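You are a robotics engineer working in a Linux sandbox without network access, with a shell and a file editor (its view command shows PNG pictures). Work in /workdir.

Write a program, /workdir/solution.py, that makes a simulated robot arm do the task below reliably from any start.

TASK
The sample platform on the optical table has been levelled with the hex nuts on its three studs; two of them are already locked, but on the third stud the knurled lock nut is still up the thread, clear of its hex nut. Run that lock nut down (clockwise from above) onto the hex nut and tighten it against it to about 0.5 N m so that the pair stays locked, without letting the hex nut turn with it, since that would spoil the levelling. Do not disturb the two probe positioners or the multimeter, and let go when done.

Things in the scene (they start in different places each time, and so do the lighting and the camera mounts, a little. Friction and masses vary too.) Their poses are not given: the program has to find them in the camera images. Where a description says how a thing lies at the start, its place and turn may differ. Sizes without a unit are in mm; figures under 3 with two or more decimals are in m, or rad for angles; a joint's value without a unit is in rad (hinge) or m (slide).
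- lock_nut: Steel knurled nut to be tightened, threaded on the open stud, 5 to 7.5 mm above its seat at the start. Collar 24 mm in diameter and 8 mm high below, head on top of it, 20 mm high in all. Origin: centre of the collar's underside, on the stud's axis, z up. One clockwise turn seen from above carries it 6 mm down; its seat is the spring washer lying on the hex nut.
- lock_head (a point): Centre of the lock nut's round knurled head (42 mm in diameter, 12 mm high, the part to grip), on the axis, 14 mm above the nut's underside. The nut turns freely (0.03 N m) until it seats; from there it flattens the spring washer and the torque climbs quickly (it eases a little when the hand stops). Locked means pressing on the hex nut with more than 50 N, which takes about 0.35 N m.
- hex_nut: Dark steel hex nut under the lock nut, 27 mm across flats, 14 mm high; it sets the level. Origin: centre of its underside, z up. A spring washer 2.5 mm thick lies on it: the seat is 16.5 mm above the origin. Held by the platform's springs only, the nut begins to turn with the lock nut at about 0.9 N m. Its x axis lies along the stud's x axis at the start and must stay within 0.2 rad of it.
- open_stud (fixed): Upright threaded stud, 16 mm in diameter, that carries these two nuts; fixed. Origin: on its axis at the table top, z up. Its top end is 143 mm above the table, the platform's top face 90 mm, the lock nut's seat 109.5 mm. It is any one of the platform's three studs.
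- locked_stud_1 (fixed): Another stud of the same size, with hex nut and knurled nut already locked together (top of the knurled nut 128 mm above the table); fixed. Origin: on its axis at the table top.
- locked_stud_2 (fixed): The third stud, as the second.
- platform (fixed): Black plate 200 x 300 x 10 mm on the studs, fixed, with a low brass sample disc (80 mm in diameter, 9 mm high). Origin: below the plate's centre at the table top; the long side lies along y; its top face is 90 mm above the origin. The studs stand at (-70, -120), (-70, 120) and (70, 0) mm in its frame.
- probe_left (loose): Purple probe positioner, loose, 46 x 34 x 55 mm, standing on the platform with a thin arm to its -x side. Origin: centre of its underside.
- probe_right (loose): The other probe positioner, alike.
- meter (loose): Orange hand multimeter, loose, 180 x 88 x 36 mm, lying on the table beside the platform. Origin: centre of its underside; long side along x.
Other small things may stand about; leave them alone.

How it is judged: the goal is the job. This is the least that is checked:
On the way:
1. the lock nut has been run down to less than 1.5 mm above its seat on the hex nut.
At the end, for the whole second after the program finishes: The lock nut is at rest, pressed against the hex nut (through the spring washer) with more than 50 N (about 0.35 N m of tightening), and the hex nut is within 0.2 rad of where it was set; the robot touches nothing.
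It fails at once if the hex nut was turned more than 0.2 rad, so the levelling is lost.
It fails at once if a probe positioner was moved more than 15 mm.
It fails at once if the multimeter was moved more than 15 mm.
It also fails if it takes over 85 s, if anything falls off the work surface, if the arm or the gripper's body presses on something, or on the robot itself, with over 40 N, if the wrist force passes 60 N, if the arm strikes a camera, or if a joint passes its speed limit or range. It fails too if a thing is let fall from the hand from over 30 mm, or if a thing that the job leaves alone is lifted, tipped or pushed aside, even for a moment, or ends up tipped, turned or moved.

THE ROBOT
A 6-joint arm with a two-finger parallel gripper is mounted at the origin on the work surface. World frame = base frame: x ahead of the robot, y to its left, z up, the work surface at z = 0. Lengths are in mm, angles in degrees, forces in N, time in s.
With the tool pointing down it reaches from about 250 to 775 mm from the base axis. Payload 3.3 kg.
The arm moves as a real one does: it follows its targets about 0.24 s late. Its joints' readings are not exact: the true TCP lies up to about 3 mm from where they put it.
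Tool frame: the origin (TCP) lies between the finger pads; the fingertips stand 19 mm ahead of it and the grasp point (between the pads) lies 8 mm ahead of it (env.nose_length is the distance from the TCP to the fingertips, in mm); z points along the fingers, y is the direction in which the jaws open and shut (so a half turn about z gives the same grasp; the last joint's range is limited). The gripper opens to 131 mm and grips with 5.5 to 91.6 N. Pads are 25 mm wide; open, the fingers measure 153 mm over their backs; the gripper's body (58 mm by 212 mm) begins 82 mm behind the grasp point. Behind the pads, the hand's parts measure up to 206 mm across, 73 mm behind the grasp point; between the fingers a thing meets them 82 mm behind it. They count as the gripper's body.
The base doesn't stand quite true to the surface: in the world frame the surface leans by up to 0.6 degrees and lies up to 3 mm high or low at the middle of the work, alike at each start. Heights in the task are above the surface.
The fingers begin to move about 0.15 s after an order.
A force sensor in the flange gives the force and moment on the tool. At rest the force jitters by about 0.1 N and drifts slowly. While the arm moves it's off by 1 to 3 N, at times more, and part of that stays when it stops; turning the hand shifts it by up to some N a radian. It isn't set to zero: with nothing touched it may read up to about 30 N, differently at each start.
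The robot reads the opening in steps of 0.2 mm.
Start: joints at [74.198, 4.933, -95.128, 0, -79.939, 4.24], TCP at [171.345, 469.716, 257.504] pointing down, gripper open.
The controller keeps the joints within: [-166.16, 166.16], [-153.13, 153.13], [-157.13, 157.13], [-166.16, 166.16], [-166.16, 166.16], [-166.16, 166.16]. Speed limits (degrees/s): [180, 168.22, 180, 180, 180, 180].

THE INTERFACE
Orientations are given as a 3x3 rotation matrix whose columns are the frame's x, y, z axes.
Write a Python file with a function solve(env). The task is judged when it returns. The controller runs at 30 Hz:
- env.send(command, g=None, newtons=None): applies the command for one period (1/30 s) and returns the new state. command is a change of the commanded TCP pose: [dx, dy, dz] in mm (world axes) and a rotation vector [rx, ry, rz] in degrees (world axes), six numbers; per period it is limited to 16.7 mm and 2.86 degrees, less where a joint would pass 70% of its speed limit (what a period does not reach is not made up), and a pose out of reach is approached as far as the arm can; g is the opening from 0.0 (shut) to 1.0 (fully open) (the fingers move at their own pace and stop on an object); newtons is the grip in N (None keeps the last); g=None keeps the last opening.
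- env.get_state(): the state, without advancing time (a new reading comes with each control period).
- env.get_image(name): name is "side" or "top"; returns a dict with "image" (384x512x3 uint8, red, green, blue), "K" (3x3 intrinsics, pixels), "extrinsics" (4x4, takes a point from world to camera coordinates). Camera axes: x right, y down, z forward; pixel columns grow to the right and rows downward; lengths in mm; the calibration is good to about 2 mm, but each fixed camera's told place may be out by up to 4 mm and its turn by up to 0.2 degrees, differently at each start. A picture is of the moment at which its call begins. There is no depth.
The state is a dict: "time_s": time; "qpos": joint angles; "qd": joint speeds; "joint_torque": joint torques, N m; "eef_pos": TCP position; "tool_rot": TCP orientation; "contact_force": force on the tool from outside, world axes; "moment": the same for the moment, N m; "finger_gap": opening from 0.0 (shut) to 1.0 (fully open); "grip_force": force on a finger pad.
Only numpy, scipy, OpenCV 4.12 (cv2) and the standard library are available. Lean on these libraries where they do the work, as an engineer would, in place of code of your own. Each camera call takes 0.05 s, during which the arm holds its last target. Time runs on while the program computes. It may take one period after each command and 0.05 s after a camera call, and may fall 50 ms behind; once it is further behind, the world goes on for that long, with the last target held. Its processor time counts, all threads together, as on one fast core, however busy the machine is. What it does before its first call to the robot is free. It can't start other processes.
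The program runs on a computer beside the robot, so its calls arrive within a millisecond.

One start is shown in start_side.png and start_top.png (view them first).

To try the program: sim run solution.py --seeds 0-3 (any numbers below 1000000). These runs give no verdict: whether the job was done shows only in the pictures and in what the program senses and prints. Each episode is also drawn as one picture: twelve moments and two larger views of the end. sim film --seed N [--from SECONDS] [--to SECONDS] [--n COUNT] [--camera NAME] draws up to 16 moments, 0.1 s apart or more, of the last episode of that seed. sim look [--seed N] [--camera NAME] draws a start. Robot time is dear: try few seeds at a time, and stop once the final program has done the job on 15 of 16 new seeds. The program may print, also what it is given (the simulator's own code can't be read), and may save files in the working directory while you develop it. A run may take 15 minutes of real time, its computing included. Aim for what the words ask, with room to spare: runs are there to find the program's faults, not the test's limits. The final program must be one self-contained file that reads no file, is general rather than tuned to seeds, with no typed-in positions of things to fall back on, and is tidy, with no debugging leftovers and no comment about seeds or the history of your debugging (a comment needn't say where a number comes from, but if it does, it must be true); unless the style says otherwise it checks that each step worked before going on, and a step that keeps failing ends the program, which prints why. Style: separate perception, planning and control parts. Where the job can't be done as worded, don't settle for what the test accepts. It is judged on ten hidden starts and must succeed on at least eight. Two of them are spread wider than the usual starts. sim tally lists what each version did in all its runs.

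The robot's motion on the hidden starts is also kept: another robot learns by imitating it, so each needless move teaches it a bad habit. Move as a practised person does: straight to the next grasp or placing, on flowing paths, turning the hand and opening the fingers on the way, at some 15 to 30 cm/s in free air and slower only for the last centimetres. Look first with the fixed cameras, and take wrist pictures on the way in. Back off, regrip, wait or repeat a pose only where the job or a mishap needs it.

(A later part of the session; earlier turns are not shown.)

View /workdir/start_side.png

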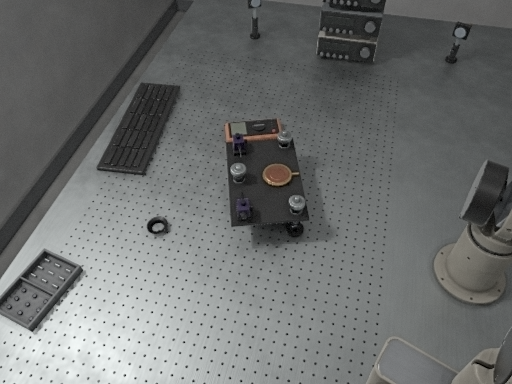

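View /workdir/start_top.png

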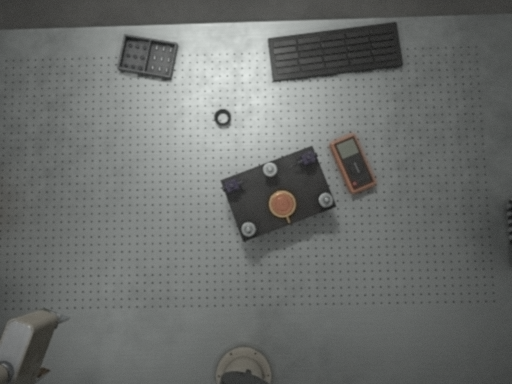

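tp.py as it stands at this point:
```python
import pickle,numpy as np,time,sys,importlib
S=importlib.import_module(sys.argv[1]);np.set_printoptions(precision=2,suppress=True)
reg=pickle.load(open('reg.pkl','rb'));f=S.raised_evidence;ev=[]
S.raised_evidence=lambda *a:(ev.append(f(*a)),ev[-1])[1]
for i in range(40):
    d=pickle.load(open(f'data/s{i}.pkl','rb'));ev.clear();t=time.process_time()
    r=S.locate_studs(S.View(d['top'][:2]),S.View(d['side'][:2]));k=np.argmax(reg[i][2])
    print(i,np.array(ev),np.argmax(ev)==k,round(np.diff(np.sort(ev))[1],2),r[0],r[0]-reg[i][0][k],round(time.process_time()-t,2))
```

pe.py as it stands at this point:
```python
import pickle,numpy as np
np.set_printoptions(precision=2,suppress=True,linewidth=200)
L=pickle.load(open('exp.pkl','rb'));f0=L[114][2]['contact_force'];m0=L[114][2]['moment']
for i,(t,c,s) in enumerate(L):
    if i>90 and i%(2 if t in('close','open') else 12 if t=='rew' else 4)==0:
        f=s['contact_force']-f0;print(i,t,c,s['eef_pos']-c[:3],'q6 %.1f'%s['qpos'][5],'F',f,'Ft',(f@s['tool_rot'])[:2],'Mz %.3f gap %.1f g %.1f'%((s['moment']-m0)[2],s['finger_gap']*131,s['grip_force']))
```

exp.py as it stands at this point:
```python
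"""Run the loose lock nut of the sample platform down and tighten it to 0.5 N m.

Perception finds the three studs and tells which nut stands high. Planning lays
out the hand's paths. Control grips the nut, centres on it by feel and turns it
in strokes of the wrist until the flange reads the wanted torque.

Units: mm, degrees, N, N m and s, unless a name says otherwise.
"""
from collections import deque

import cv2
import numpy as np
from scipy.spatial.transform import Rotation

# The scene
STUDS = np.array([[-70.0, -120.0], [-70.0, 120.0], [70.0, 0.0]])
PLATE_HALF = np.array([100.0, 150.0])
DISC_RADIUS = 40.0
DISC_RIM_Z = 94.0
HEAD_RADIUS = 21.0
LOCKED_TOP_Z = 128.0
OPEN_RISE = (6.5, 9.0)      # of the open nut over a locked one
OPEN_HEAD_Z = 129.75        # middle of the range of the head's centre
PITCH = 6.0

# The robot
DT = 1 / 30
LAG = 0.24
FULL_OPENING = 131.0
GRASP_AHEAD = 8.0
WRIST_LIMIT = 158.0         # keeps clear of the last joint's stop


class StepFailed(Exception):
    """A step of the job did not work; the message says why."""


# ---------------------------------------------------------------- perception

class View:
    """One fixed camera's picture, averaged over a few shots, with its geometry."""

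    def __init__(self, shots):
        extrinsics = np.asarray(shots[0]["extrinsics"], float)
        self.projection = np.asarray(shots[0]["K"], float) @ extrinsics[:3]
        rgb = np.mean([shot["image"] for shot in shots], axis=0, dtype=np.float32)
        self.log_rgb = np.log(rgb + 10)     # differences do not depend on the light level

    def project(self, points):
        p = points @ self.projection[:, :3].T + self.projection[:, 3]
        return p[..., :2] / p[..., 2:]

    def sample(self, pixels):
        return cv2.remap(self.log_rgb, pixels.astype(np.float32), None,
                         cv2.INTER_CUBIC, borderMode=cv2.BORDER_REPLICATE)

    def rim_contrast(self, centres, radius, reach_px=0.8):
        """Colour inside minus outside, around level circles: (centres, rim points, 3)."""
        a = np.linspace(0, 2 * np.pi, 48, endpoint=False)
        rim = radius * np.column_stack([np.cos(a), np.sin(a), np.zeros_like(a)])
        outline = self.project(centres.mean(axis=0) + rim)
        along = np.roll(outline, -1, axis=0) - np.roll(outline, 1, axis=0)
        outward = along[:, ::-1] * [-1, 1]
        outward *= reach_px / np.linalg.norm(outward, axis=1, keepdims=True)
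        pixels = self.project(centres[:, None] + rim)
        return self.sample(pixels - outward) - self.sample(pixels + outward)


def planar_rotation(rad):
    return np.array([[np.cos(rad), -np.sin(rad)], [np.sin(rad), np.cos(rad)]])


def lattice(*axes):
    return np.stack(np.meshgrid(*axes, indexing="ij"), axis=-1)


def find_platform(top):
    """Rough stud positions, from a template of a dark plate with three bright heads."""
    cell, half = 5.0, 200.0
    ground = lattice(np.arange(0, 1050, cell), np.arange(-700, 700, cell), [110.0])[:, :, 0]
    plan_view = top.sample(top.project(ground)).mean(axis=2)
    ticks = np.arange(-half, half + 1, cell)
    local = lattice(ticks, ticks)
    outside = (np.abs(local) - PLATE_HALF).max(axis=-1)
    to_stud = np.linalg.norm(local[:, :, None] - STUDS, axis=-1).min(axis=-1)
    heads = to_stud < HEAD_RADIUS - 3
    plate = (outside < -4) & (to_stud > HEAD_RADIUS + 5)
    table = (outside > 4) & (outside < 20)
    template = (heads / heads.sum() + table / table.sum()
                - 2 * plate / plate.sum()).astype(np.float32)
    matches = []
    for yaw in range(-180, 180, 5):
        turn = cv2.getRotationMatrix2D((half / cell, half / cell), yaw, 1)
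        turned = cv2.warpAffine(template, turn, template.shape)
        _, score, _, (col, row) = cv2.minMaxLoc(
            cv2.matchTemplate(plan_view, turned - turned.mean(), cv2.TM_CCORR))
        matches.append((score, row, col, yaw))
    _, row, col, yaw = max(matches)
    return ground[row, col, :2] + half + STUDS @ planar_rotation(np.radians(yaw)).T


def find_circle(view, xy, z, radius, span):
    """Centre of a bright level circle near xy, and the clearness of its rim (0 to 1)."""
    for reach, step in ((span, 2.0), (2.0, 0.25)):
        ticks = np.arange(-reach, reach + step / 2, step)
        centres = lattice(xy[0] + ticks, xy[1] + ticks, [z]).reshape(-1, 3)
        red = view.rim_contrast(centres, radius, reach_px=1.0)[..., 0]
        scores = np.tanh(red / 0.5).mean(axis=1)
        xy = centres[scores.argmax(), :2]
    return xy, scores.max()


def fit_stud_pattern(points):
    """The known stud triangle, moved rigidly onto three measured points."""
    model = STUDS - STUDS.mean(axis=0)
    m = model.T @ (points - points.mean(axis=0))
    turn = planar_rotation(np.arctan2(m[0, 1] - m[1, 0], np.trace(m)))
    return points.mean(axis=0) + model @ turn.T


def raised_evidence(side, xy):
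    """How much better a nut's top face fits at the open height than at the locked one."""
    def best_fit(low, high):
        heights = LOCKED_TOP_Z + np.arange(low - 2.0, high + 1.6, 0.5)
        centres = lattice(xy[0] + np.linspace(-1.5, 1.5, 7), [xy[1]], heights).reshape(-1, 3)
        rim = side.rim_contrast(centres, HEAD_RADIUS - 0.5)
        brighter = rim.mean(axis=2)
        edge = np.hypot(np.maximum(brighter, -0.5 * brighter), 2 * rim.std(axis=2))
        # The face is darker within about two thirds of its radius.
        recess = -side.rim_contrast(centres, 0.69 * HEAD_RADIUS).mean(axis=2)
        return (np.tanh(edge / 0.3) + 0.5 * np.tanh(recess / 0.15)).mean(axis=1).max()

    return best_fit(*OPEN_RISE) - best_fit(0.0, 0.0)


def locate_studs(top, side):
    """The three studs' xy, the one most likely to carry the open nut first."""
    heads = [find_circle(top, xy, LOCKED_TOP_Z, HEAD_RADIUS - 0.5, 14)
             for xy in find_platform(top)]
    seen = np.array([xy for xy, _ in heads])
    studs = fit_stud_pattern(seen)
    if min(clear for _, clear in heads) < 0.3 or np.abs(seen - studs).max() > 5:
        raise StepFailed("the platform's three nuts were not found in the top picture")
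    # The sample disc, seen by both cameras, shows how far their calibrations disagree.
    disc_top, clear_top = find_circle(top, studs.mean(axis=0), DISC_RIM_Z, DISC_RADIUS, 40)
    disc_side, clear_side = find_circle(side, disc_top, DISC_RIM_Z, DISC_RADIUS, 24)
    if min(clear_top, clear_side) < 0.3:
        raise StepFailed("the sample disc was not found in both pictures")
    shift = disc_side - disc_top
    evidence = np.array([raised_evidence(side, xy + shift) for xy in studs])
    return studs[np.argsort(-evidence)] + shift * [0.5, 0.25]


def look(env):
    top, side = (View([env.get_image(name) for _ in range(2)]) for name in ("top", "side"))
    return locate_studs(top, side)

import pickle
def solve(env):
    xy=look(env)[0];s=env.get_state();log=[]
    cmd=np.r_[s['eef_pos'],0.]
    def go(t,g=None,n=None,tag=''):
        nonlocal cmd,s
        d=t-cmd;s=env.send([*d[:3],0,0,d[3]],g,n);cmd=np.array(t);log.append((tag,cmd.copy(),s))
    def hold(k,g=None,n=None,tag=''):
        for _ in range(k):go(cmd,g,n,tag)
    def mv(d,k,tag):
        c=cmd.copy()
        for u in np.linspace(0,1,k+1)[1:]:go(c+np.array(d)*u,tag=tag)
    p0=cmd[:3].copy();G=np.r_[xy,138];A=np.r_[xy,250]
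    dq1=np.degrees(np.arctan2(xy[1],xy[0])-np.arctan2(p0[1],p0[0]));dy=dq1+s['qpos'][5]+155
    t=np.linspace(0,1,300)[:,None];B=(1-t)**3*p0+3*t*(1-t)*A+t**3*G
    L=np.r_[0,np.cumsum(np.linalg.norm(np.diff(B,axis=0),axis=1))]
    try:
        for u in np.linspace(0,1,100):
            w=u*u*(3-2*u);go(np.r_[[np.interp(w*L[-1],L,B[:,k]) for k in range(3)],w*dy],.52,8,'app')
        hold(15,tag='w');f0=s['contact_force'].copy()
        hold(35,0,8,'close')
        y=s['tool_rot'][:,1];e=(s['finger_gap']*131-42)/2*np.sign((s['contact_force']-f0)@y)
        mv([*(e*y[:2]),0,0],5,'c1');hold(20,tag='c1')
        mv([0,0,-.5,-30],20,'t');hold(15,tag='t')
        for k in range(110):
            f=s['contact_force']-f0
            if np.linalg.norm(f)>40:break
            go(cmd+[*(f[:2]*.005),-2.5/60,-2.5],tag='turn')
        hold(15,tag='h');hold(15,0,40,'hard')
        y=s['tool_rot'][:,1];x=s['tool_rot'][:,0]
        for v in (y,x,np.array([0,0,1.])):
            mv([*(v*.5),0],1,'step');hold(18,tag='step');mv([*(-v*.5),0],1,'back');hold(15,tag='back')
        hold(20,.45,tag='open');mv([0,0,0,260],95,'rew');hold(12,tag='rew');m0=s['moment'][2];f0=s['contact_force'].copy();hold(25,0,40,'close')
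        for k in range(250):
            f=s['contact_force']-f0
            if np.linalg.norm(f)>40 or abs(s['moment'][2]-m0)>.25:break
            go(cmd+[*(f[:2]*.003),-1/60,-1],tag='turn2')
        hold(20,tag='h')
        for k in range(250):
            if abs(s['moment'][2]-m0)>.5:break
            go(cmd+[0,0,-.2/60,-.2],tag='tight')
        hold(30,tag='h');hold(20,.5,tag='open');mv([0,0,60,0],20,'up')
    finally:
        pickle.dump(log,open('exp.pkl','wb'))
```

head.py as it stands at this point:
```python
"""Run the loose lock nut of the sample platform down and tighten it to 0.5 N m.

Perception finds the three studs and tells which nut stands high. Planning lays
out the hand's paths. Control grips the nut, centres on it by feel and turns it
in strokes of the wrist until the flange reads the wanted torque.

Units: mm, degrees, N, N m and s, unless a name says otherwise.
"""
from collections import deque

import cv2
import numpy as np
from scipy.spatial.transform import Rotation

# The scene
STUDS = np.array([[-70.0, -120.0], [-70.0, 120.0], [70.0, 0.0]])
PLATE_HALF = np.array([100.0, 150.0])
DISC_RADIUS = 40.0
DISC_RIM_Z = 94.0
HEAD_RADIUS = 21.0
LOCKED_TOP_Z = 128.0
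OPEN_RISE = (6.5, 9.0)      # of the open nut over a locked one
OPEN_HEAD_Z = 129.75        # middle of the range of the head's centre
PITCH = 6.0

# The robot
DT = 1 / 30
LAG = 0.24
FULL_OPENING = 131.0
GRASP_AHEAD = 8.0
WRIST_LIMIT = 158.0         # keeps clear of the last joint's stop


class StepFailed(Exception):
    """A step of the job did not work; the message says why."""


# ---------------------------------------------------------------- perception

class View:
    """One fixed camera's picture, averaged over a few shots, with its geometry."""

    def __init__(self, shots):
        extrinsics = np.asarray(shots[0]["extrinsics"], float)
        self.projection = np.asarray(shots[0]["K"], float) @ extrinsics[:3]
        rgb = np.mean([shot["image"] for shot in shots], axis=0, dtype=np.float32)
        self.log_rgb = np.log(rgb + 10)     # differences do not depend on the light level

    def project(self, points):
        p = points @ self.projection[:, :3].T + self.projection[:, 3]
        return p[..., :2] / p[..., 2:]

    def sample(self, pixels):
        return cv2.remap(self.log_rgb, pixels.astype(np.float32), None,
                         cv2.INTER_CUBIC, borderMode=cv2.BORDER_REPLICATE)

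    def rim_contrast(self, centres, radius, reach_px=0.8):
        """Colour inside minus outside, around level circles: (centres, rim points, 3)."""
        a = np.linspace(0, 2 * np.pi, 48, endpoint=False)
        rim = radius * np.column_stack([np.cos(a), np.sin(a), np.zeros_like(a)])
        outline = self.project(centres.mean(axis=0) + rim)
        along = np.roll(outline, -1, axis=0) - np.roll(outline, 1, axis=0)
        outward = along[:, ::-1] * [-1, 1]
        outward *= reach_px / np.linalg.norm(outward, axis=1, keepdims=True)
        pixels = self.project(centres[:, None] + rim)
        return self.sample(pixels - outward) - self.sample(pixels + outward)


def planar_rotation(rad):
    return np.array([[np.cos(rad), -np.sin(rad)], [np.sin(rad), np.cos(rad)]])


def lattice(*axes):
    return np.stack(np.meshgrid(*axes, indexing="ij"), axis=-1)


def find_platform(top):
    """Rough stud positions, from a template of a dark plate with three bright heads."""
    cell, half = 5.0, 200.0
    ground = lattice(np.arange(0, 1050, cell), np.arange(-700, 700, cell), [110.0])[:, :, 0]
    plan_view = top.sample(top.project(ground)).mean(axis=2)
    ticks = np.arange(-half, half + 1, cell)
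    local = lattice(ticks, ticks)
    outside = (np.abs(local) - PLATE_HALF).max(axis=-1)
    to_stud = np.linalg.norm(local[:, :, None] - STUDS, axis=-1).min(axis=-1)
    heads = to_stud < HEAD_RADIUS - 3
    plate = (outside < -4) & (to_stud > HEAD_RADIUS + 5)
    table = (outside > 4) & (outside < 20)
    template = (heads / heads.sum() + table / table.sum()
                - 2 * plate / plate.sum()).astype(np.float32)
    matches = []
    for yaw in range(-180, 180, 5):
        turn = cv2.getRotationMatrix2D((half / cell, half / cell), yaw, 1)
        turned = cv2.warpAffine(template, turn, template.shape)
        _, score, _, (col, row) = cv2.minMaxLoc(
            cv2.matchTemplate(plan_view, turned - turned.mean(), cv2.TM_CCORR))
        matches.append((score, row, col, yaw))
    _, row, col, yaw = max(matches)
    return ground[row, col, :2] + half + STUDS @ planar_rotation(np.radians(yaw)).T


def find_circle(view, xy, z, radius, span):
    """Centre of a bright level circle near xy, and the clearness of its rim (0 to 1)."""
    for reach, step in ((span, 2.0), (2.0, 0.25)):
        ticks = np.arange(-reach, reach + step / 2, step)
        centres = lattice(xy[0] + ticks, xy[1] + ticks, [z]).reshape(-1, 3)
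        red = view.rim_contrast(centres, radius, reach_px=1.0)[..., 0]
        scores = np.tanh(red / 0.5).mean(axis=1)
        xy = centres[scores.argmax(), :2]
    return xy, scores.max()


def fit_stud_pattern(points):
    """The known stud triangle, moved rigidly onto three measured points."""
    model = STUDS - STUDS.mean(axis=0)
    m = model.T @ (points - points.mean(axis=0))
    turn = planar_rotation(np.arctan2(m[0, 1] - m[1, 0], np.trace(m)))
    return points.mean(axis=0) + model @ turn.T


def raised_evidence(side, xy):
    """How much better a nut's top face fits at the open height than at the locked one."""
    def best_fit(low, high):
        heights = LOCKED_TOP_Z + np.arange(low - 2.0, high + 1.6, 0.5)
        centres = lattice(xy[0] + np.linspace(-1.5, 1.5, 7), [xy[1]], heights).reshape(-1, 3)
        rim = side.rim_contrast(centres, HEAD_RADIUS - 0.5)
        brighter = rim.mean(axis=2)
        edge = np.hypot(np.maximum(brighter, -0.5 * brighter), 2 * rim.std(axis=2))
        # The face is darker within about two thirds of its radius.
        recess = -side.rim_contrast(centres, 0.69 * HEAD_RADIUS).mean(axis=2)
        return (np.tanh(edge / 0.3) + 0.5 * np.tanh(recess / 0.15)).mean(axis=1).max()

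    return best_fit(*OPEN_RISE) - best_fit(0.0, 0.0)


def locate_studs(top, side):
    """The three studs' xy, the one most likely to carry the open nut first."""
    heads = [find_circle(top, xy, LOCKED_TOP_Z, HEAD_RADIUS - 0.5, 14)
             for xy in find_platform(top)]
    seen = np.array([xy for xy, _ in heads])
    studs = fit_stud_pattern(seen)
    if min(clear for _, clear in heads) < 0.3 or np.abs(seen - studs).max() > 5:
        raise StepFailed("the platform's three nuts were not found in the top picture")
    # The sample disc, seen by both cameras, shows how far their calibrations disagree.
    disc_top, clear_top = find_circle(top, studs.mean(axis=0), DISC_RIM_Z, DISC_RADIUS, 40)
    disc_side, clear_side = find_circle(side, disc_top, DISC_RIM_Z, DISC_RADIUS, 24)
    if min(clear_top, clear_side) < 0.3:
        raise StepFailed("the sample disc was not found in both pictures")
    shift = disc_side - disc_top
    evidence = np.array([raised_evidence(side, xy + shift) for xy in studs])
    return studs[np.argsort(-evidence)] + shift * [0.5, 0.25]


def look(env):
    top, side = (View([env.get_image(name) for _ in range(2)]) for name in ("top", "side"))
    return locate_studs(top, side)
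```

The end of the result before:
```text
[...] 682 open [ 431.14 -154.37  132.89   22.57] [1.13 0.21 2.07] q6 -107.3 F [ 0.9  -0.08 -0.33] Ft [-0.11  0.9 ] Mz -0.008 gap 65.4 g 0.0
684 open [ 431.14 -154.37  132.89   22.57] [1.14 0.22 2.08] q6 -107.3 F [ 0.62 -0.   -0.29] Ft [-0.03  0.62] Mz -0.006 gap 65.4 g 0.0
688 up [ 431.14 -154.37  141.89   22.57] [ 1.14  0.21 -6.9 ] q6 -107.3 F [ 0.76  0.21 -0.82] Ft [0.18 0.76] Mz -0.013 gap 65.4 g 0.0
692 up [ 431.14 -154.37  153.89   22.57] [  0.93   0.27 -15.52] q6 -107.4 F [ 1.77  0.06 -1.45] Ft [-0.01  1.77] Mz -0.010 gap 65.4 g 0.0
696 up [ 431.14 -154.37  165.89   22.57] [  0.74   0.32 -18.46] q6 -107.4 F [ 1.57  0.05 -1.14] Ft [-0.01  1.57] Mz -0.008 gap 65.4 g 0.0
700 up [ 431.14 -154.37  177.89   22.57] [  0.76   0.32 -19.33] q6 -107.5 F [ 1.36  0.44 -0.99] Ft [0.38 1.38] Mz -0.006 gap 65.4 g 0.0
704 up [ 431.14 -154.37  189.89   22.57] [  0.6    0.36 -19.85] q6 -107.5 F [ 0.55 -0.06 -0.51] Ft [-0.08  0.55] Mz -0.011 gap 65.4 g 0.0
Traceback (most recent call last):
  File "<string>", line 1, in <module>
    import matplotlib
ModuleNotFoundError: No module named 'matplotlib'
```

```bash
cd /workdir; sed -i 's/DISC_RIM_Z = 94.0/DISC_RIM_Z = 99.0/' head.py exp.py; python3 tp.py head
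python3 - <<'E'
s=open('exp.py').read()
a=s.index("        hold(15,tag='h');hold(15,0,40,'hard')");b=s.index("        hold(20,.45")
s=s[:a]+"        hold(10,tag='h')\n"+s[b:]
s=s.replace("hold(25,0,40,'close')","hold(20,0,22,'close')").replace("hold(35,0,8","hold(15,0,8").replace("hold(20,tag='c1')","pass").replace(";hold(15,tag='t')","")
open('exp.py','w').write(s)
E
sim run exp.py --seeds 3;python3 pe.py > o.txt; head -c 24000 o.txt
```

```text
0 [-0.23  0.54 -0.45] True 0.78 [544.04  -4.21] [-0.86  0.77] 0.12
1 [ 0.57 -0.45 -0.27] True 0.84 [588.65  41.4 ] [-0.19 -1.19] 0.07
2 [-0.29  0.42 -0.13] True 0.55 [579.19  66.33] [0.94 0.15] 0.07
3 [ 0.01 -0.47  0.62] True 0.61 [565.81 -27.96] [ 1.55 -0.05] 0.07
4 [ 0.3  -0.61 -0.58] True 0.88 [455.61  10.95] [ 1.53 -1.18] 0.07
5 [-0.4   0.35 -0.44] True 0.74 [484.07 162.86] [-0.76 -0.23] 0.07
6 [-0.3   0.58 -0.33] True 0.88 [488.01  69.05] [-0.21  0.41] 0.07
7 [-0.57 -0.61  0.6 ] True 1.17 [595.    51.22] [-0.22  0.23] 0.07
8 [-0.5   0.59 -0.47] True 1.06 [419.04 131.29] [-0.64 -0.76] 0.08
9 [ 0.57 -0.36 -0.43] True 0.92 [ 591.79 -182.27] [-2.63  1.53] 0.07
10 [-0.14  0.73 -0.36] True 0.87 [493.1  -19.96] [2.61 0.89] 0.07
11 [-0.49 -0.52  0.56] True 1.05 [622.94  20.39] [ 2.65 -0.43] 0.08
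12 [ 0.72 -0.13 -0.03] True 0.75 [518.27  75.26] [ 0.18 -0.73] 0.08
13 [ 0.32 -0.37 -0.5 ] True 0.69 [420.11  92.04] [-2.95 -3.4 ] 0.08
14 [-0.41  0.15 -0.62] True 0.56 [475.93 128.79] [ 1.73 -1.31] 0.08
15 [-0.63  0.45 -0.37] True 0.82 [492.69 154.13] [-0.2  -0.41] 0.08
16 [ 0.83 -0.68 -0.39] True 1.22 [566.32 -92.09] [ 0.56 -0.51] 0.08
17 [-0.2  -0.45  0.37] True 0.57 [623.35 -54.49] [ 1.51 -1.08] 0.08
18 [-0.46 -0.36  0.64] True 1.0 [609.23  64.13] [-0.99  0.46] 0.08
19 [ 0.39 -0.51 -0.34] True 0.73 [489.84  53.84] [-1.14 -0.7 ] 0.08
20 [-0.48  0.86 -0.55] True 1.34 [476.31  50.88] [1.04 0.47] 0.08
21 [-0.43 -0.7   0.58] True 1.01 [600.14  63.64] [-4.1  -1.81] 0.08
22 [-0.25  0.25 -0.34] True 0.5 [530.99  70.05] [ 1.19 -0.27] 0.08
23 [-0.54 -0.76  0.42] True 0.96 [667.39 -51.58] [ 0.25 -0.03] 0.07
24 [ 0.35 -0.53 -0.22] True 0.58 [ 532.73 -185.94] [ 1.2  -1.15] 0.07
25 [-0.66  0.42 -0.31] True 0.73 [561.71  48.46] [ 0.42 -0.23] 0.07
26 [-0.4  -0.61  0.86] True 1.25 [684.63 -57.14] [ 3.42 -0.43] 0.07
27 [ 0.71 -0.71 -0.45] True 1.16 [480.02 -60.93] [-1.77  0.62] 0.07
28 [-0.47  0.21 -0.58] True 0.67 [532.78 138.35] [-0.64 -0.09] 0.07
29 [-0.27 -0.34  0.67] True 0.95 [ 580.74 -139.77] [-1.31  1.29] 0.07
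30 [ 0.32 -1.02 -0.43] True 0.75 [ 485.37 -148.95] [ 4.09 -0.22] 0.07
31 [-0.4  -0.47  0.61] True 1.01 [ 641.8  -217.02] [-2.    0.37] 0.07
32 [-0.1   0.57 -0.36] True 0.67 [537.38  42.61] [ 0.45 -0.3 ] 0.08
33 [-0.39 -0.65  0.75] True 1.14 [596.82 -42.92] [-0.15  0.36] 0.07
34 [-0.48  0.46 -0.5 ] True 0.94 [449.94 222.36] [0.57 1.07] 0.07
35 [ 0.31 -0.74 -0.44] True 0.75 [ 540.56 -236.88] [-2.19  0.64] 0.07
36 [-0.28 -0.57  0.64] True 0.92 [710.33 -84.42] [ 0.46 -0.28] 0.07
37 [-0.18  0.12 -0.55] True 0.3 [459.29 108.86] [ 0.58 -0.37] 0.07
38 [ 0.71 -0.81 -0.66] True 1.36 [ 475.52 -274.6 ] [-1.36  0.11] 0.07
39 [-0.64  0.32 -0.44] True 0.76 [505.37  74.11] [ 0.62 -0.83] 0.07
seed 3: ran (23.7 s)
  peaks (forces smoothed over 0.04 s; joint_speed as a share of its limit): {'wrist_N': 25.75, 'joint_speed': 0.46}
seed 3 drawn, picture: /workdir/pics/film_42_3.png
1 run
92 app [565.8  -27.95 148.04  85.21] [-2.52  4.14 32.82] q6 -150.0 F [ 0.84 -0.53 -0.09] Ft [-0.99 -0.06] Mz 0.001 gap 68.2 g 0.0
96 app [565.81 -27.96 139.9   86.22] [-0.88  1.61 24.03] q6 -152.5 F [-1.03  0.    0.26] Ft [ 0.92 -0.46] Mz 0.007 gap 68.2 g 0.0
100 w [565.81 -27.96 138.    86.45] [-0.28  0.81 12.68] q6 -154.1 F [-0.82  0.32  0.09] Ft [ 0.88 -0.05] Mz 0.006 gap 68.2 g 0.0
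104 w [565.81 -27.96 138.    86.45] [-0.2   0.53  5.07] q6 -155.0 F [-0.14 -0.07 -0.62] Ft [ 0.1  -0.12] Mz 0.003 gap 68.2 g 0.0
108 w [565.81 -27.96 138.    86.45] [0.13 0.41 2.4 ] q6 -155.3 F [ 0.03  0.28 -0.13] Ft [0.09 0.27] Mz 0.003 gap 68.2 g 0.0
112 w [565.81 -27.96 138.    86.45] [0.28 0.33 1.49] q6 -155.4 F [-0.19  0.46  0.02] Ft [0.36 0.34] Mz -0.002 gap 68.2 g 0.0
116 close [565.81 -27.96 138.    86.45] [0.21 0.27 0.95] q6 -155.5 F [-0.38  0.31  0.16] Ft [0.47 0.14] Mz 0.002 gap 68.2 g 0.0
118 close [565.81 -27.96 138.    86.45] [0.19 0.27 0.79] q6 -155.5 F [-0.18  0.2   0.21] Ft [0.25 0.11] Mz -0.005 gap 68.2 g 0.0
120 close [565.81 -27.96 138.    86.45] [0.16 0.25 0.67] q6 -155.5 F [-0.21  0.17  0.28] Ft [0.25 0.07] Mz 0.003 gap 63.1 g 0.0
122 close [565.81 -27.96 138.    86.45] [0.15 0.24 0.59] q6 -155.5 F [-0.09  0.31  0.34] Ft [0.21 0.25] Mz 0.001 gap 50.2 g 0.0
124 close [565.81 -27.96 138.    86.45] [-0.04 -0.44  0.55] q6 -155.5 F [-6.31  0.61  5.69] Ft [ 6.02 -1.98] Mz -0.013 gap 41.7 g 7.6
126 close [565.81 -27.96 138.    86.45] [-0.04 -0.48  0.54] q6 -155.5 F [-4.99  1.81  6.94] Ft [ 5.3  -0.35] Mz -0.021 gap 41.7 g 8.0
128 close [565.81 -27.96 138.    86.45] [-0.04 -0.49  0.54] q6 -155.5 F [-5.05  1.94  6.77] Ft [ 5.4  -0.25] Mz -0.027 gap 41.7 g 8.0
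132 c1 [565.84 -27.89 138.    86.45] [-0.07 -0.57  0.54] q6 -155.5 F [-5.03  1.93  6.66] Ft [ 5.38 -0.26] Mz -0.019 gap 41.7 g 8.0
136 t [565.86 -27.84 137.95  83.45] [-0.1  -0.61  0.59] q6 -155.5 F [-4.84  1.98  6.88] Ft [ 5.22 -0.13] Mz -0.031 gap 41.7 g 8.0
140 t [565.86 -27.84 137.85  77.45] [-0.11 -0.63  0.68] q6 -154.0 F [-5.45  1.28  5.44] Ft [ 5.47 -1.16] Mz 0.083 gap 41.7 g 8.0
144 t [565.86 -27.84 137.75  71.45] [-0.15 -0.67  0.75] q6 -149.9 F [-4.77 -1.43  2.01] Ft [ 3.47 -3.57] Mz 0.118 gap 41.7 g 8.0
148 t [565.86 -27.84 137.65  65.45] [-0.24 -0.72  0.76] q6 -144.7 F [-3.86 -4.32  2.09] Ft [ 0.75 -5.75] Mz 0.128 gap 41.7 g 8.0
152 t [565.86 -27.84 137.55  59.45] [-0.33 -0.85  0.77] q6 -139.0 F [-3.25 -4.17  1.07] Ft [-0.21 -5.29] Mz 0.142 gap 41.7 g 8.0
156 turn [565.83 -27.88 137.42  51.45] [-0.38 -0.91  0.77] q6 -133.0 F [-3.82 -4.97  4.28] Ft [-0.93 -6.21] Mz 0.140 gap 41.7 g 8.0
160 turn [565.74 -27.99 137.25  41.45] [-0.4  -0.96  0.76] q6 -126.0 F [-3.77 -5.87  3.95] Ft [-2.43 -6.54] Mz 0.175 gap 41.7 g 8.0
164 turn [565.66 -28.11 137.08  31.45] [-0.49 -1.    0.78] q6 -117.3 F [-4.64 -4.72  4.08] Ft [-1.96 -6.33] Mz 0.190 gap 41.7 g 8.0
168 turn [565.56 -28.22 136.92  21.45] [-0.62 -1.01  0.77] q6 -107.9 F [-4.35 -6.14  3.26] Ft [-4.42 -6.1 ] Mz 0.199 gap 41.7 g 8.0
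172 turn [565.46 -28.33 136.75  11.45] [-0.78 -1.    0.74] q6 -98.0 F [-4.85 -4.89  4.59] Ft [-4.08 -5.57] Mz 0.205 gap 41.7 g 8.0
176 turn [565.35 -28.44 136.58   1.45] [-0.95 -0.96  0.68] q6 -88.1 F [-5.41 -5.76  5.09] Ft [-5.87 -5.32] Mz 0.201 gap 41.7 g 8.0
180 turn [565.23 -28.55 136.42  -8.55] [-1.11 -0.87  0.63] q6 -78.2 F [-7.83 -4.76  6.05] Ft [-6.18 -6.8 ] Mz 0.205 gap 41.7 g 8.0
184 turn [565.08 -28.63 136.25 -18.55] [-1.24 -0.77  0.56] q6 -68.2 F [-7.89 -2.24  7.28] Ft [-4.94 -6.59] Mz 0.204 gap 41.7 g 8.0
188 turn [564.92 -28.66 136.08 -28.55] [-1.37 -0.68  0.51] q6 -58.2 F [-8.82 -0.25  8.91] Ft [-4.78 -7.47] Mz 0.191 gap 41.7 g 8.0
192 turn [564.74 -28.64 135.92 -38.55] [-1.52 -0.65  0.4 ] q6 -48.2 F [-8.56  3.94 10.83] Ft [-2.69 -9.08] Mz 0.214 gap 41.7 g 8.0
196 turn [564.54 -28.56 135.75 -48.55] [-1.62 -0.57  0.33] q6 -38.2 F [-10.02   5.    13.16] Ft [ -4.71 -10.24] Mz 0.216 gap 41.7 g 8.0
200 turn [564.34 -28.47 135.58 -58.55] [-1.61 -0.41  0.31] q6 -28.2 F [-9.24  5.39 12.53] Ft [-5.54 -9.23] Mz 0.222 gap 41.7 g 8.0
204 turn [564.18 -28.35 135.42 -68.55] [-1.6  -0.25  0.28] q6 -18.2 F [-6.48  6.23 11.77] Ft [-4.18 -8.03] Mz 0.213 gap 41.7 g 8.0
208 turn [564.05 -28.2  135.25 -78.55] [-1.5  -0.1   0.22] q6 -8.2 F [-7.2   7.93 11.87] Ft [-5.95 -8.99] Mz 0.212 gap 41.7 g 8.0
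212 turn [563.91 -28.03 135.08 -88.55] [-1.35  0.01  0.13] q6 1.8 F [-5.5   9.61 11.29] Ft [-5.75 -9.53] Mz 0.223 gap 41.7 g 7.9
216 turn [563.79 -27.82 134.92 -98.55] [-1.14  0.07  0.07] q6 11.9 F [-4.17 10.48 10.24] Ft [-6.17 -9.5 ] Mz 0.171 gap 41.7 g 8.1
220 turn [ 563.7   -27.59  134.75 -108.55] [-0.93  0.07  0.01] q6 21.9 F [-4.51 12.34 12.  ] Ft [-8.73 -9.91] Mz 0.236 gap 41.7 g 8.0
224 turn [ 563.61  -27.34  134.58 -118.55] [-0.61  0.   -0.05] q6 31.9 F [-4.22 12.73  9.75] Ft [-10.25  -8.73] Mz 0.242 gap 41.7 g 8.0
228 turn [ 563.54  -27.1   134.42 -128.55] [-0.32 -0.08 -0.11] q6 41.9 F [-1.84 10.72  8.44] Ft [-8.48 -6.87] Mz 0.245 gap 41.7 g 8.0
232 turn [ 563.5   -26.87  134.25 -138.55] [-0.08 -0.17 -0.14] q6 52.0 F [-0.7   9.94  6.21] Ft [-8.22 -5.68] Mz 0.139 gap 41.7 g 8.0
236 turn [ 563.49  -26.66  134.08 -148.55] [ 0.14 -0.27 -0.14] q6 62.0 F [ 0.18 10.18  5.35] Ft [-8.86 -5.07] Mz 0.246 gap 41.7 g 8.0
240 turn [ 563.49  -26.49  133.92 -158.55] [ 0.35 -0.41 -0.16] q6 72.0 F [0.77 8.77 3.76] Ft [-8.07 -3.55] Mz 0.252 gap 41.7 g 8.0
244 turn [ 563.52  -26.31  133.75 -168.55] [ 0.53 -0.53 -0.13] q6 82.0 F [1.95 7.82 1.8 ] Ft [-7.44 -3.12] Mz 0.253 gap 41.7 g 8.0
248 turn [ 563.57  -26.17  133.58 -178.55] [ 0.67 -0.62 -0.12] q6 92.0 F [ 3.43  6.43 -0.8 ] Ft [-6.5  -3.29] Mz 0.257 gap 41.7 g 8.0
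252 turn [ 563.65  -26.05  133.42 -188.55] [ 0.81 -0.74 -0.08] q6 102.1 F [ 4.17  5.79 -3.75] Ft [-6.48 -2.95] Mz 0.255 gap 41.7 g 8.0
256 turn [ 563.74  -25.95  133.25 -198.55] [ 0.9  -0.87 -0.05] q6 112.1 F [ 4.72  4.35 -5.95] Ft [-5.74 -2.82] Mz 0.254 gap 41.7 g 8.0
260 turn [ 563.84  -25.88  133.08 -208.55] [ 0.97 -0.98  0.05] q6 122.1 F [ 6.34  1.71 -8.71] Ft [-4.7  -4.53] Mz 0.254 gap 41.7 g 8.0
264 turn [ 563.98  -25.85  132.92 -218.55] [ 0.99 -1.12  0.08] q6 132.1 F [ 7.43  3.   -8.77] Ft [-7.11 -3.61] Mz 0.243 gap 41.7 g 8.0
268 h [ 563.98  -25.85  132.92 -218.55] [ 1.12 -1.27 -0.08] q6 141.3 F [ 7.56  1.88 -6.6 ] Ft [-7.   -3.36] Mz 0.177 gap 41.7 g 8.0
272 h [ 563.98  -25.85  132.92 -218.55] [ 1.18 -1.35 -0.18] q6 146.4 F [ 7.01  1.29 -6.41] Ft [-6.48 -2.9 ] Mz 0.113 gap 41.7 g 8.0
276 open [ 563.98  -25.85  132.92 -218.55] [ 1.2  -1.39 -0.21] q6 148.5 F [ 7.    1.39 -6.93] Ft [-6.62 -2.57] Mz 0.077 gap 41.7 g 8.0
278 open [ 563.98  -25.85  132.92 -218.55] [ 1.21 -1.39 -0.22] q6 149.0 F [ 7.48  0.84 -6.64] Ft [-6.77 -3.23] Mz 0.072 gap 41.7 g 8.0
280 open [ 563.98  -25.85  132.92 -218.55] [ 1.08 -1.67 -0.18] q6 149.3 F [-1.6  -0.97  0.14] Ft [1.87 0.01] Mz 0.041 gap 46.9 g 0.0
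282 open [ 563.98  -25.85  132.92 -218.55] [ 1.13 -2.05 -0.11] q6 149.4 F [-0.58 -0.89 -0.05] Ft [ 0.96 -0.46] Mz 0.037 gap 55.8 g 0.0
284 open [ 563.98  -25.85  132.92 -218.55] [ 1.14 -1.9  -0.1 ] q6 149.6 F [-0.67 -1.14 -0.23] Ft [ 1.17 -0.63] Mz 0.037 gap 58.1 g 0.0
286 open [ 563.98  -25.85  132.92 -218.55] [ 0.77 -1.43 -0.09] q6 149.6 F [-0.26 -0.92  0.27] Ft [ 0.7  -0.65] Mz 0.039 gap 58.7 g 0.0
288 open [ 563.98  -25.85  132.92 -218.55] [ 0.47 -0.94 -0.09] q6 149.7 F [-0.47 -1.18 -0.2 ] Ft [ 1.02 -0.76] Mz 0.036 gap 58.9 g 0.0
290 open [ 563.98  -25.85  132.92 -218.55] [ 0.32 -0.53 -0.08] q6 149.7 F [-0.41 -1.13  0.07] Ft [ 0.94 -0.75] Mz 0.032 gap 58.9 g 0.0
292 open [ 563.98  -25.85  132.92 -218.55] [ 0.19 -0.23 -0.07] q6 149.7 F [-0.21 -1.39 -0.46] Ft [ 0.9  -1.07] Mz 0.037 gap 58.9 g 0.0
294 open [ 563.98  -25.85  132.92 -218.55] [ 0.09 -0.03 -0.07] q6 149.7 F [-0.43 -0.74 -0.37] Ft [ 0.76 -0.41] Mz 0.032 gap 58.9 g 0.0
300 rew [ 563.98  -25.85  132.92 -202.13] [-0.06  0.21 -0.07] q6 146.8 F [-0.27 -2.13 -0.3 ] Ft [ 1.42 -1.61] Mz 0.034 gap 58.9 g 0.0
312 rew [ 563.98  -25.85  132.92 -169.29] [-0.05  0.22 -0.06] q6 119.5 F [-0.72 -1.87 -0.98] Ft [ 1.99 -0.25] Mz 0.055 gap 58.9 g 0.0
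324 rew [ 563.98  -25.85  132.92 -136.45] [-0.05  0.23 -0.06] q6 86.9 F [-0.05 -2.03 -0.28] Ft [2.02 0.2 ] Mz 0.052 gap 58.9 g 0.0
336 rew [ 563.98  -25.85  132.92 -103.6 ] [-0.06  0.22 -0.07] q6 54.0 F [ 0.98 -1.7  -0.01] Ft [1.95 0.25] Mz 0.048 gap 58.9 g 0.0
348 rew [563.98 -25.85 132.92 -70.76] [-0.06  0.22 -0.07] q6 21.2 F [ 1.55 -1.67 -1.01] Ft [2.03 1.04] Mz 0.028 gap 58.9 g 0.0
360 rew [563.98 -25.85 132.92 -37.92] [-0.06  0.23 -0.07] q6 -11.7 F [ 1.51 -1.84  0.32] Ft [1.07 2.13] Mz 0.012 gap 58.9 g 0.0
372 rew [563.98 -25.85 132.92  -5.08] [-0.06  0.22 -0.07] q6 -44.5 F [ 2.12 -0.79 -0.11] Ft [0.92 2.07] Mz -0.014 gap 58.9 g 0.0
384 rew [563.98 -25.85 132.92  27.77] [-0.05  0.22 -0.07] q6 -77.3 F [ 1.74 -0.11  0.18] Ft [0.23 1.72] Mz -0.020 gap 58.9 g 0.0
396 rew [563.98 -25.85 132.92  41.45] [-0.06  0.22 -0.07] q6 -105.7 F [ 1.28 -0.25 -0.13] Ft [-0.61  1.15] Mz -0.003 gap 58.9 g 0.0
402 close [563.98 -25.85 132.92  41.45] [-0.05  0.23 -0.06] q6 -109.3 F [ 0.99  0.38 -0.54] Ft [0.01 1.06] Mz -0.015 gap 58.9 g 0.0
404 close [563.98 -25.85 132.92  41.45] [-0.05  0.23 -0.06] q6 -109.7 F [ 0.89  0.23 -0.24] Ft [-0.1   0.91] Mz -0.018 gap 58.9 g 0.0
406 close [563.98 -25.85 132.92  41.45] [-0.05  0.22 -0.06] q6 -109.9 F [ 0.39 -0.24 -0.13] Ft [-0.36  0.28] Mz -0.017 gap 58.1 g 0.0
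408 close [563.98 -25.85 132.92  41.45] [-0.13  0.23 -0.07] q6 -110.1 F [ 0.98  0.27 -0.12] Ft [-0.1   1.01] Mz -0.019 gap 47.9 g 0.0
410 close [563.98 -25.85 132.92  41.45] [-0.51  0.1  -0.03] q6 -110.1 F [ 2.18  0.73 -0.01] Ft [-0.11  2.29] Mz -0.041 gap 41.5 g 22.0
412 close [563.98 -25.85 132.92  41.45] [-0.52  0.1  -0.03] q6 -110.2 F [ 2.17  0.22 -0.09] Ft [-0.59  2.1 ] Mz -0.055 gap 41.5 g 22.0
414 close [563.98 -25.85 132.92  41.45] [-0.52  0.11 -0.03] q6 -110.2 F [1.81 0.21 0.18] Ft [-0.47  1.76] Mz -0.045 gap 41.5 g 22.0
416 close [563.98 -25.85 132.92  41.45] [-0.52  0.11 -0.03] q6 -110.2 F [1.81 0.39 0.23] Ft [-0.3   1.83] Mz -0.053 gap 41.5 g 22.0
418 close [563.98 -25.85 132.92  41.45] [-0.52  0.11 -0.03] q6 -110.2 F [1.92 0.38 0.04] Ft [-0.35  1.93] Mz -0.053 gap 41.5 g 22.0
420 close [563.98 -25.85 132.92  41.45] [-0.52  0.11 -0.03] q6 -110.2 F [ 2.12  0.47 -0.1 ] Ft [-0.33  2.15] Mz -0.053 gap 41.5 g 22.0
424 turn2 [563.99 -25.84 132.87  38.45] [-0.53  0.1   0.02] q6 -110.2 F [2.17 0.41 0.18] Ft [-0.41  2.17] Mz -0.021 gap 41.5 g 22.0
428 turn2 [564.01 -25.84 132.8   34.45] [-0.52  0.11  0.08] q6 -108.7 F [ 3.79  1.03 -1.95] Ft [-0.32  3.91] Mz 0.060 gap 41.5 g 22.0
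432 turn2 [564.06 -25.83 132.73  30.45] [-0.5   0.11  0.12] q6 -105.7 F [ 5.83  1.24 -5.08] Ft [-0.5   5.95] Mz 0.090 gap 41.5 g 22.0
436 turn2 [564.13 -25.81 132.67  26.45] [-0.43  0.12  0.16] q6 -102.1 F [ 6.31  2.07 -8.29] Ft [0.57 6.63] Mz 0.097 gap 41.5 g 22.0
440 turn2 [564.2  -25.79 132.6   22.45] [-0.36  0.16  0.2 ] q6 -98.2 F [  6.98   0.06 -11.86] Ft [-1.08  6.91] Mz 0.096 gap 41.5 g 22.0
444 turn2 [564.28 -25.79 132.53  18.45] [-0.3   0.17  0.23] q6 -94.3 F [  7.87   0.23 -15.67] Ft [-0.52  7.86] Mz 0.098 gap 41.5 g 22.0
448 turn2 [564.37 -25.78 132.47  14.45] [-0.24  0.18  0.27] q6 -90.3 F [  9.36   0.97 -17.48] Ft [0.73 9.38] Mz 0.089 gap 41.5 g 22.0
452 turn2 [564.47 -25.78 132.4   10.45] [-0.2   0.18  0.3 ] q6 -86.3 F [  9.57  -0.39 -21.95] Ft [0.04 9.56] Mz 0.093 gap 41.5 g 22.0
456 turn2 [564.58 -25.78 132.33   6.45] [-0.16  0.17  0.33] q6 -82.3 F [ 10.56  -0.65 -24.34] Ft [ 0.56 10.54] Mz 0.096 gap 41.5 g 22.0
460 turn2 [564.7  -25.79 132.27   2.45] [-0.13  0.16  0.31] q6 -78.3 F [ 11.3   -1.41 -21.64] Ft [ 0.68 11.35] Mz 0.096 gap 41.5 g 22.0
464 turn2 [564.84 -25.81 132.2   -1.55] [-0.14  0.16  0.29] q6 -74.3 F [ 13.02  -2.4  -20.46] Ft [ 0.94 13.18] Mz 0.104 gap 41.5 g 22.0
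468 turn2 [564.98 -25.84 132.13  -5.55] [-0.15  0.17  0.27] q6 -70.3 F [ 12.75  -3.61 -19.45] Ft [ 0.62 13.2 ] Mz 0.106 gap 41.5 g 22.0
472 turn2 [565.13 -25.89 132.07  -9.55] [-0.16  0.17  0.26] q6 -66.3 F [ 13.58  -4.33 -17.99] Ft [ 1.19 14.16] Mz 0.111 gap 41.5 g 22.0
476 turn2 [565.28 -25.94 132.   -13.55] [-0.18  0.15  0.25] q6 -62.3 F [ 13.77  -3.77 -17.33] Ft [ 2.76 13.97] Mz 0.113 gap 41.5 g 22.0
480 turn2 [565.44 -25.99 131.93 -17.55] [-0.21  0.13  0.24] q6 -58.3 F [ 15.5   -4.57 -14.08] Ft [ 3.91 15.64] Mz 0.120 gap 41.5 g 22.0
484 turn2 [565.61 -26.04 131.87 -21.55] [-0.27  0.11  0.23] q6 -54.3 F [ 14.25  -4.98 -14.94] Ft [ 3.95 14.52] Mz 0.121 gap 41.5 g 22.0
488 turn2 [565.76 -26.1  131.8  -25.55] [-0.26  0.09  0.27] q6 -50.3 F [ 12.7   -5.09 -13.68] Ft [ 3.91 13.07] Mz 0.123 gap 41.5 g 22.0
492 turn2 [565.9  -26.16 131.73 -29.55] [-0.28  0.07  0.32] q6 -46.4 F [ 11.54  -5.44 -12.41] Ft [ 3.76 12.15] Mz 0.142 gap 41.5 g 22.0
496 turn2 [566.03 -26.24 131.67 -33.55] [-0.28  0.03  0.37] q6 -42.4 F [ 11.09  -6.08 -11.81] Ft [ 3.84 12.01] Mz 0.167 gap 41.5 g 22.0
500 turn2 [566.15 -26.31 131.6  -37.55] [-0.29 -0.    0.42] q6 -38.4 F [ 10.25  -6.1  -11.04] Ft [ 4.01 11.19] Mz 0.186 gap 41.5 g 22.0
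504 turn2 [566.26 -26.38 131.53 -41.55] [-0.3  -0.03  0.47] q6 -34.4 F [ 9.73 -7.07 -9.46] Ft [ 3.79 11.38] Mz 0.200 gap 41.5 g 22.0
508 turn2 [566.37 -26.47 131.47 -45.55] [-0.3  -0.05  0.52] q6 -30.4 F [  9.26  -7.63 -10.  ] Ft [ 3.88 11.31] Mz 0.238 gap 41.5 g 22.0
512 h [566.37 -26.47 131.47 -45.55] [-0.22 -0.16  0.51] q6 -26.7 F [ 8.3  -8.9  -8.62] Ft [ 3.15 11.71] Mz 0.279 gap 41.5 g 22.0
516 h [566.37 -26.47 131.47 -45.55] [-0.19 -0.23  0.48] q6 -24.7 F [ 7.37 -8.97 -8.08] Ft [ 2.7  11.26] Mz 0.331 gap 41.5 g 22.0
520 h [566.37 -26.47 131.47 -45.55] [-0.16 -0.25  0.49] q6 -23.9 F [ 7.65 -8.83 -8.13] Ft [ 3.17 11.21] Mz 0.357 gap 41.5 g 22.0
524 h [566.37 -26.47 131.47 -45.55] [-0.15 -0.27  0.5 ] q6 -23.6 F [ 7.96 -8.94 -8.06] Ft [ 3.46 11.42] Mz 0.362 gap 41.5 g 22.0
528 h [566.37 -26.47 131.47 -45.55] [-0.16 -0.27  0.49] q6 -23.5 F [ 7.6  -9.07 -7.82] Ft [ 3.1  11.39] Mz 0.369 gap 41.5 g 22.0
532 tight [566.37 -26.47 131.45 -46.35] [-0.16 -0.28  0.5 ] q6 -23.4 F [ 7.86 -9.24 -7.84] Ft [ 3.29 11.64] Mz 0.368 gap 41.5 g 22.0
536 tight [566.37 -26.47 131.44 -47.15] [-0.15 -0.28  0.53] q6 -23.0 F [ 7.45 -9.27 -8.05] Ft [ 2.99 11.48] Mz 0.370 gap 41.5 g 22.0
540 tight [566.37 -26.47 131.43 -47.95] [-0.14 -0.3   0.53] q6 -22.3 F [ 8.31 -9.64 -8.02] Ft [ 3.75 12.12] Mz 0.366 gap 41.5 g 22.0
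544 tight [566.37 -26.47 131.41 -48.75] [-0.14 -0.32  0.54] q6 -21.6 F [ 8.33 -9.63 -7.94] Ft [ 3.93 12.07] Mz 0.373 gap 41.5 g 22.0
548 tight [566.37 -26.47 131.4  -49.55] [-0.13 -0.35  0.56] q6 -20.8 F [ 8.74 -9.94 -8.28] Ft [ 4.36 12.46] Mz 0.380 gap 41.5 g 22.0
552 tight [566.37 -26.47 131.39 -50.35] [-0.12 -0.38  0.56] q6 -20.0 F [  8.84 -10.08  -8.49] Ft [ 4.57 12.56] Mz 0.398 gap 41.5 g 22.0
556 tight [566.37 -26.47 131.37 -51.15] [-0.11 -0.4   0.57] q6 -19.2 F [ 8.55 -9.79 -8.38] Ft [ 4.57 12.12] Mz 0.406 gap 41.5 g 22.0
560 tight [566.37 -26.47 131.36 -51.95] [-0.1  -0.43  0.59] q6 -18.4 F [  9.1  -10.27  -8.44] Ft [ 5.1 12.7] Mz 0.411 gap 41.5 g 22.0
564 tight [566.37 -26.47 131.35 -52.75] [-0.09 -0.46  0.6 ] q6 -17.6 F [  8.95 -10.57  -8.29] Ft [ 5.04 12.86] Mz 0.415 gap 41.5 g 22.0
568 tight [566.37 -26.47 131.33 -53.55] [-0.08 -0.48  0.61] q6 -16.8 F [  9.35 -10.77  -8.9 ] Ft [ 5.53 13.1 ] Mz 0.426 gap 41.5 g 22.0
572 tight [566.37 -26.47 131.32 -54.35] [-0.08 -0.51  0.62] q6 -16.0 F [  9.32 -10.75  -8.59] Ft [ 5.69 12.99] Mz 0.436 gap 41.5 g 22.0
576 tight [566.37 -26.47 131.31 -55.15] [-0.08 -0.53  0.63] q6 -15.2 F [  9.33 -11.31  -8.55] Ft [ 5.72 13.45] Mz 0.444 gap 41.5 g 22.0
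580 tight [566.37 -26.47 131.29 -55.95] [-0.07 -0.56  0.64] q6 -14.4 F [  9.62 -11.02  -8.97] Ft [ 6.27 13.17] Mz 0.451 gap 41.5 g 22.0
584 tight [566.37 -26.47 131.28 -56.75] [-0.06 -0.58  0.65] q6 -13.6 F [ 10.25 -11.28  -8.85] Ft [ 7.   13.49] Mz 0.453 gap 41.5 g 22.0
588 tight [566.37 -26.47 131.27 -57.55] [-0.05 -0.61  0.67] q6 -12.8 F [ 10.24 -11.77  -9.04] Ft [ 7.05 13.87] Mz 0.467 gap 41.5 g 22.0
592 tight [566.37 -26.47 131.25 -58.35] [-0.04 -0.63  0.68] q6 -12.0 F [  9.56 -11.48  -8.71] Ft [ 6.65 13.33] Mz 0.475 gap 41.5 g 22.0
596 h [566.37 -26.47 131.24 -58.95] [-0.04 -0.67  0.68] q6 -11.2 F [ 10.18 -11.99  -9.43] Ft [ 7.33 13.86] Mz 0.486 gap 41.5 g 22.0
600 h [566.37 -26.47 131.24 -58.95] [-0.04 -0.69  0.68] q6 -10.6 F [  9.91 -11.9   -8.98] Ft [ 7.24 13.63] Mz 0.486 gap 41.5 g 22.0
604 h [566.37 -26.47 131.24 -58.95] [-0.04 -0.69  0.68] q6 -10.2 F [  9.89 -12.18  -9.05] Ft [ 7.24 13.86] Mz 0.500 gap 41.5 g 22.0
608 h [566.37 -26.47 131.24 -58.95] [-0.04 -0.7   0.68] q6 -10.1 F [  9.87 -11.97  -9.35] Ft [ 7.3  13.63] Mz 0.505 gap 41.5 g 22.0
612 h [566.37 -26.47 131.24 -58.95] [-0.04 -0.7   0.68] q6 -10.1 F [  9.95 -12.05  -9.39] Ft [ 7.37 13.73] Mz 0.502 gap 41.5 g 22.0
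616 h [566.37 -26.47 131.24 -58.95] [-0.04 -0.7   0.68] q6 -10.1 F [  9.62 -11.92  -9.5 ] Ft [ 7.08 13.53] Mz 0.509 gap 41.5 g 22.0
620 h [566.37 -26.47 131.24 -58.95] [-0.04 -0.7   0.68] q6 -10.1 F [ 10.01 -12.31  -9.56] Ft [ 7.39 13.99] Mz 0.507 gap 41.5 g 22.0
624 h [566.37 -26.47 131.24 -58.95] [-0.03 -0.69  0.69] q6 -10.0 F [ 10.14 -11.96  -9.07] Ft [ 7.58 13.67] Mz 0.492 gap 41.5 g 22.0
626 open [566.37 -26.47 131.24 -58.95] [-0.04 -0.7   0.68] q6 -10.0 F [  9.92 -12.1   -9.08] Ft [ 7.33 13.77] Mz 0.493 gap 41.5 g 22.0
628 open [566.37 -26.47 131.24 -58.95] [-0.03 -0.7   0.68] q6 -10.0 F [  9.97 -12.13  -9.21] Ft [ 7.38 13.81] Mz 0.488 gap 41.5 g 22.0
630 open [566.37 -26.47 131.24 -58.95] [-0.13 -0.56  0.72] q6 -10.0 F [ 3.45 -2.3  -0.3 ] Ft [2.94 2.93] Mz 0.037 gap 42.5 g 0.9
632 open [566.37 -26.47 131.24 -58.95] [-0.31 -0.21  0.67] q6 -10.0 F [ 1.31 -1.18  0.17] Ft [1.06 1.41] Mz 0.006 gap 52.6 g 0.0
634 open [566.37 -26.47 131.24 -58.95] [-0.44  0.1   0.68] q6 -10.0 F [ 1.49 -0.64 -0.5 ] Ft [1.34 0.91] Mz 0.003 gap 62.3 g 0.0
636 open [566.37 -26.47 131.24 -58.95] [-0.23  0.34  0.94] q6 -9.9 F [ 1.62 -0.86 -0.24] Ft [1.42 1.16] Mz 0.010 gap 64.7 g 0.0
638 open [566.37 -26.47 131.24 -58.95] [0.03 0.51 1.01] q6 -9.9 F [ 1.66 -1.07 -0.1 ] Ft [1.43 1.37] Mz 0.011 gap 65.3 g 0.0
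640 open [566.37 -26.47 131.24 -58.95] [0.12 0.63 0.85] q6 -9.9 F [ 1.7  -1.27 -0.11] Ft [1.42 1.58] Mz 0.013 gap 65.4 g 0.0
642 open [566.37 -26.47 131.24 -58.95] [0.12 0.72 0.66] q6 -9.9 F [ 1.38 -1.07 -0.25] Ft [1.15 1.31] Mz 0.006 gap 65.4 g 0.0
644 open [566.37 -26.47 131.24 -58.95] [0.09 0.8  0.51] q6 -9.9 F [ 1.8  -1.07 -0.1 ] Ft [1.56 1.4 ] Mz 0.015 gap 65.4 g 0.0
648 up [566.37 -26.47 140.24 -58.95] [ 0.04  0.88 -8.5 ] q6 -9.9 F [ 1.61 -1.34  0.08] Ft [1.32 1.62] Mz 0.007 gap 65.4 g 0.0
652 up [566.37 -26.47 152.24 -58.95] [ -0.81   0.92 -18.54] q6 -9.9 F [ 1.69 -0.68 -1.14] Ft [1.53 0.99] Mz 0.014 gap 65.4 g 0.0
656 up [566.37 -26.47 164.24 -58.95] [ -0.69   0.94 -21.92] q6 -9.9 F [ 1.58 -1.01 -1.19] Ft [1.36 1.29] Mz 0.011 gap 65.4 g 0.0
660 up [566.37 -26.47 176.24 -58.95] [  0.15   0.75 -20.79] q6 -9.9 F [ 1.6  -1.09 -0.48] Ft [1.36 1.38] Mz 0.011 gap 65.4 g 0.0
664 up [566.37 -26.47 188.24 -58.95] [  0.34   0.4  -20.23] q6 -9.9 F [ 1.24 -0.31 -0.6 ] Ft [1.16 0.54] Mz 0.012 gap 65.4 g 0.0
```

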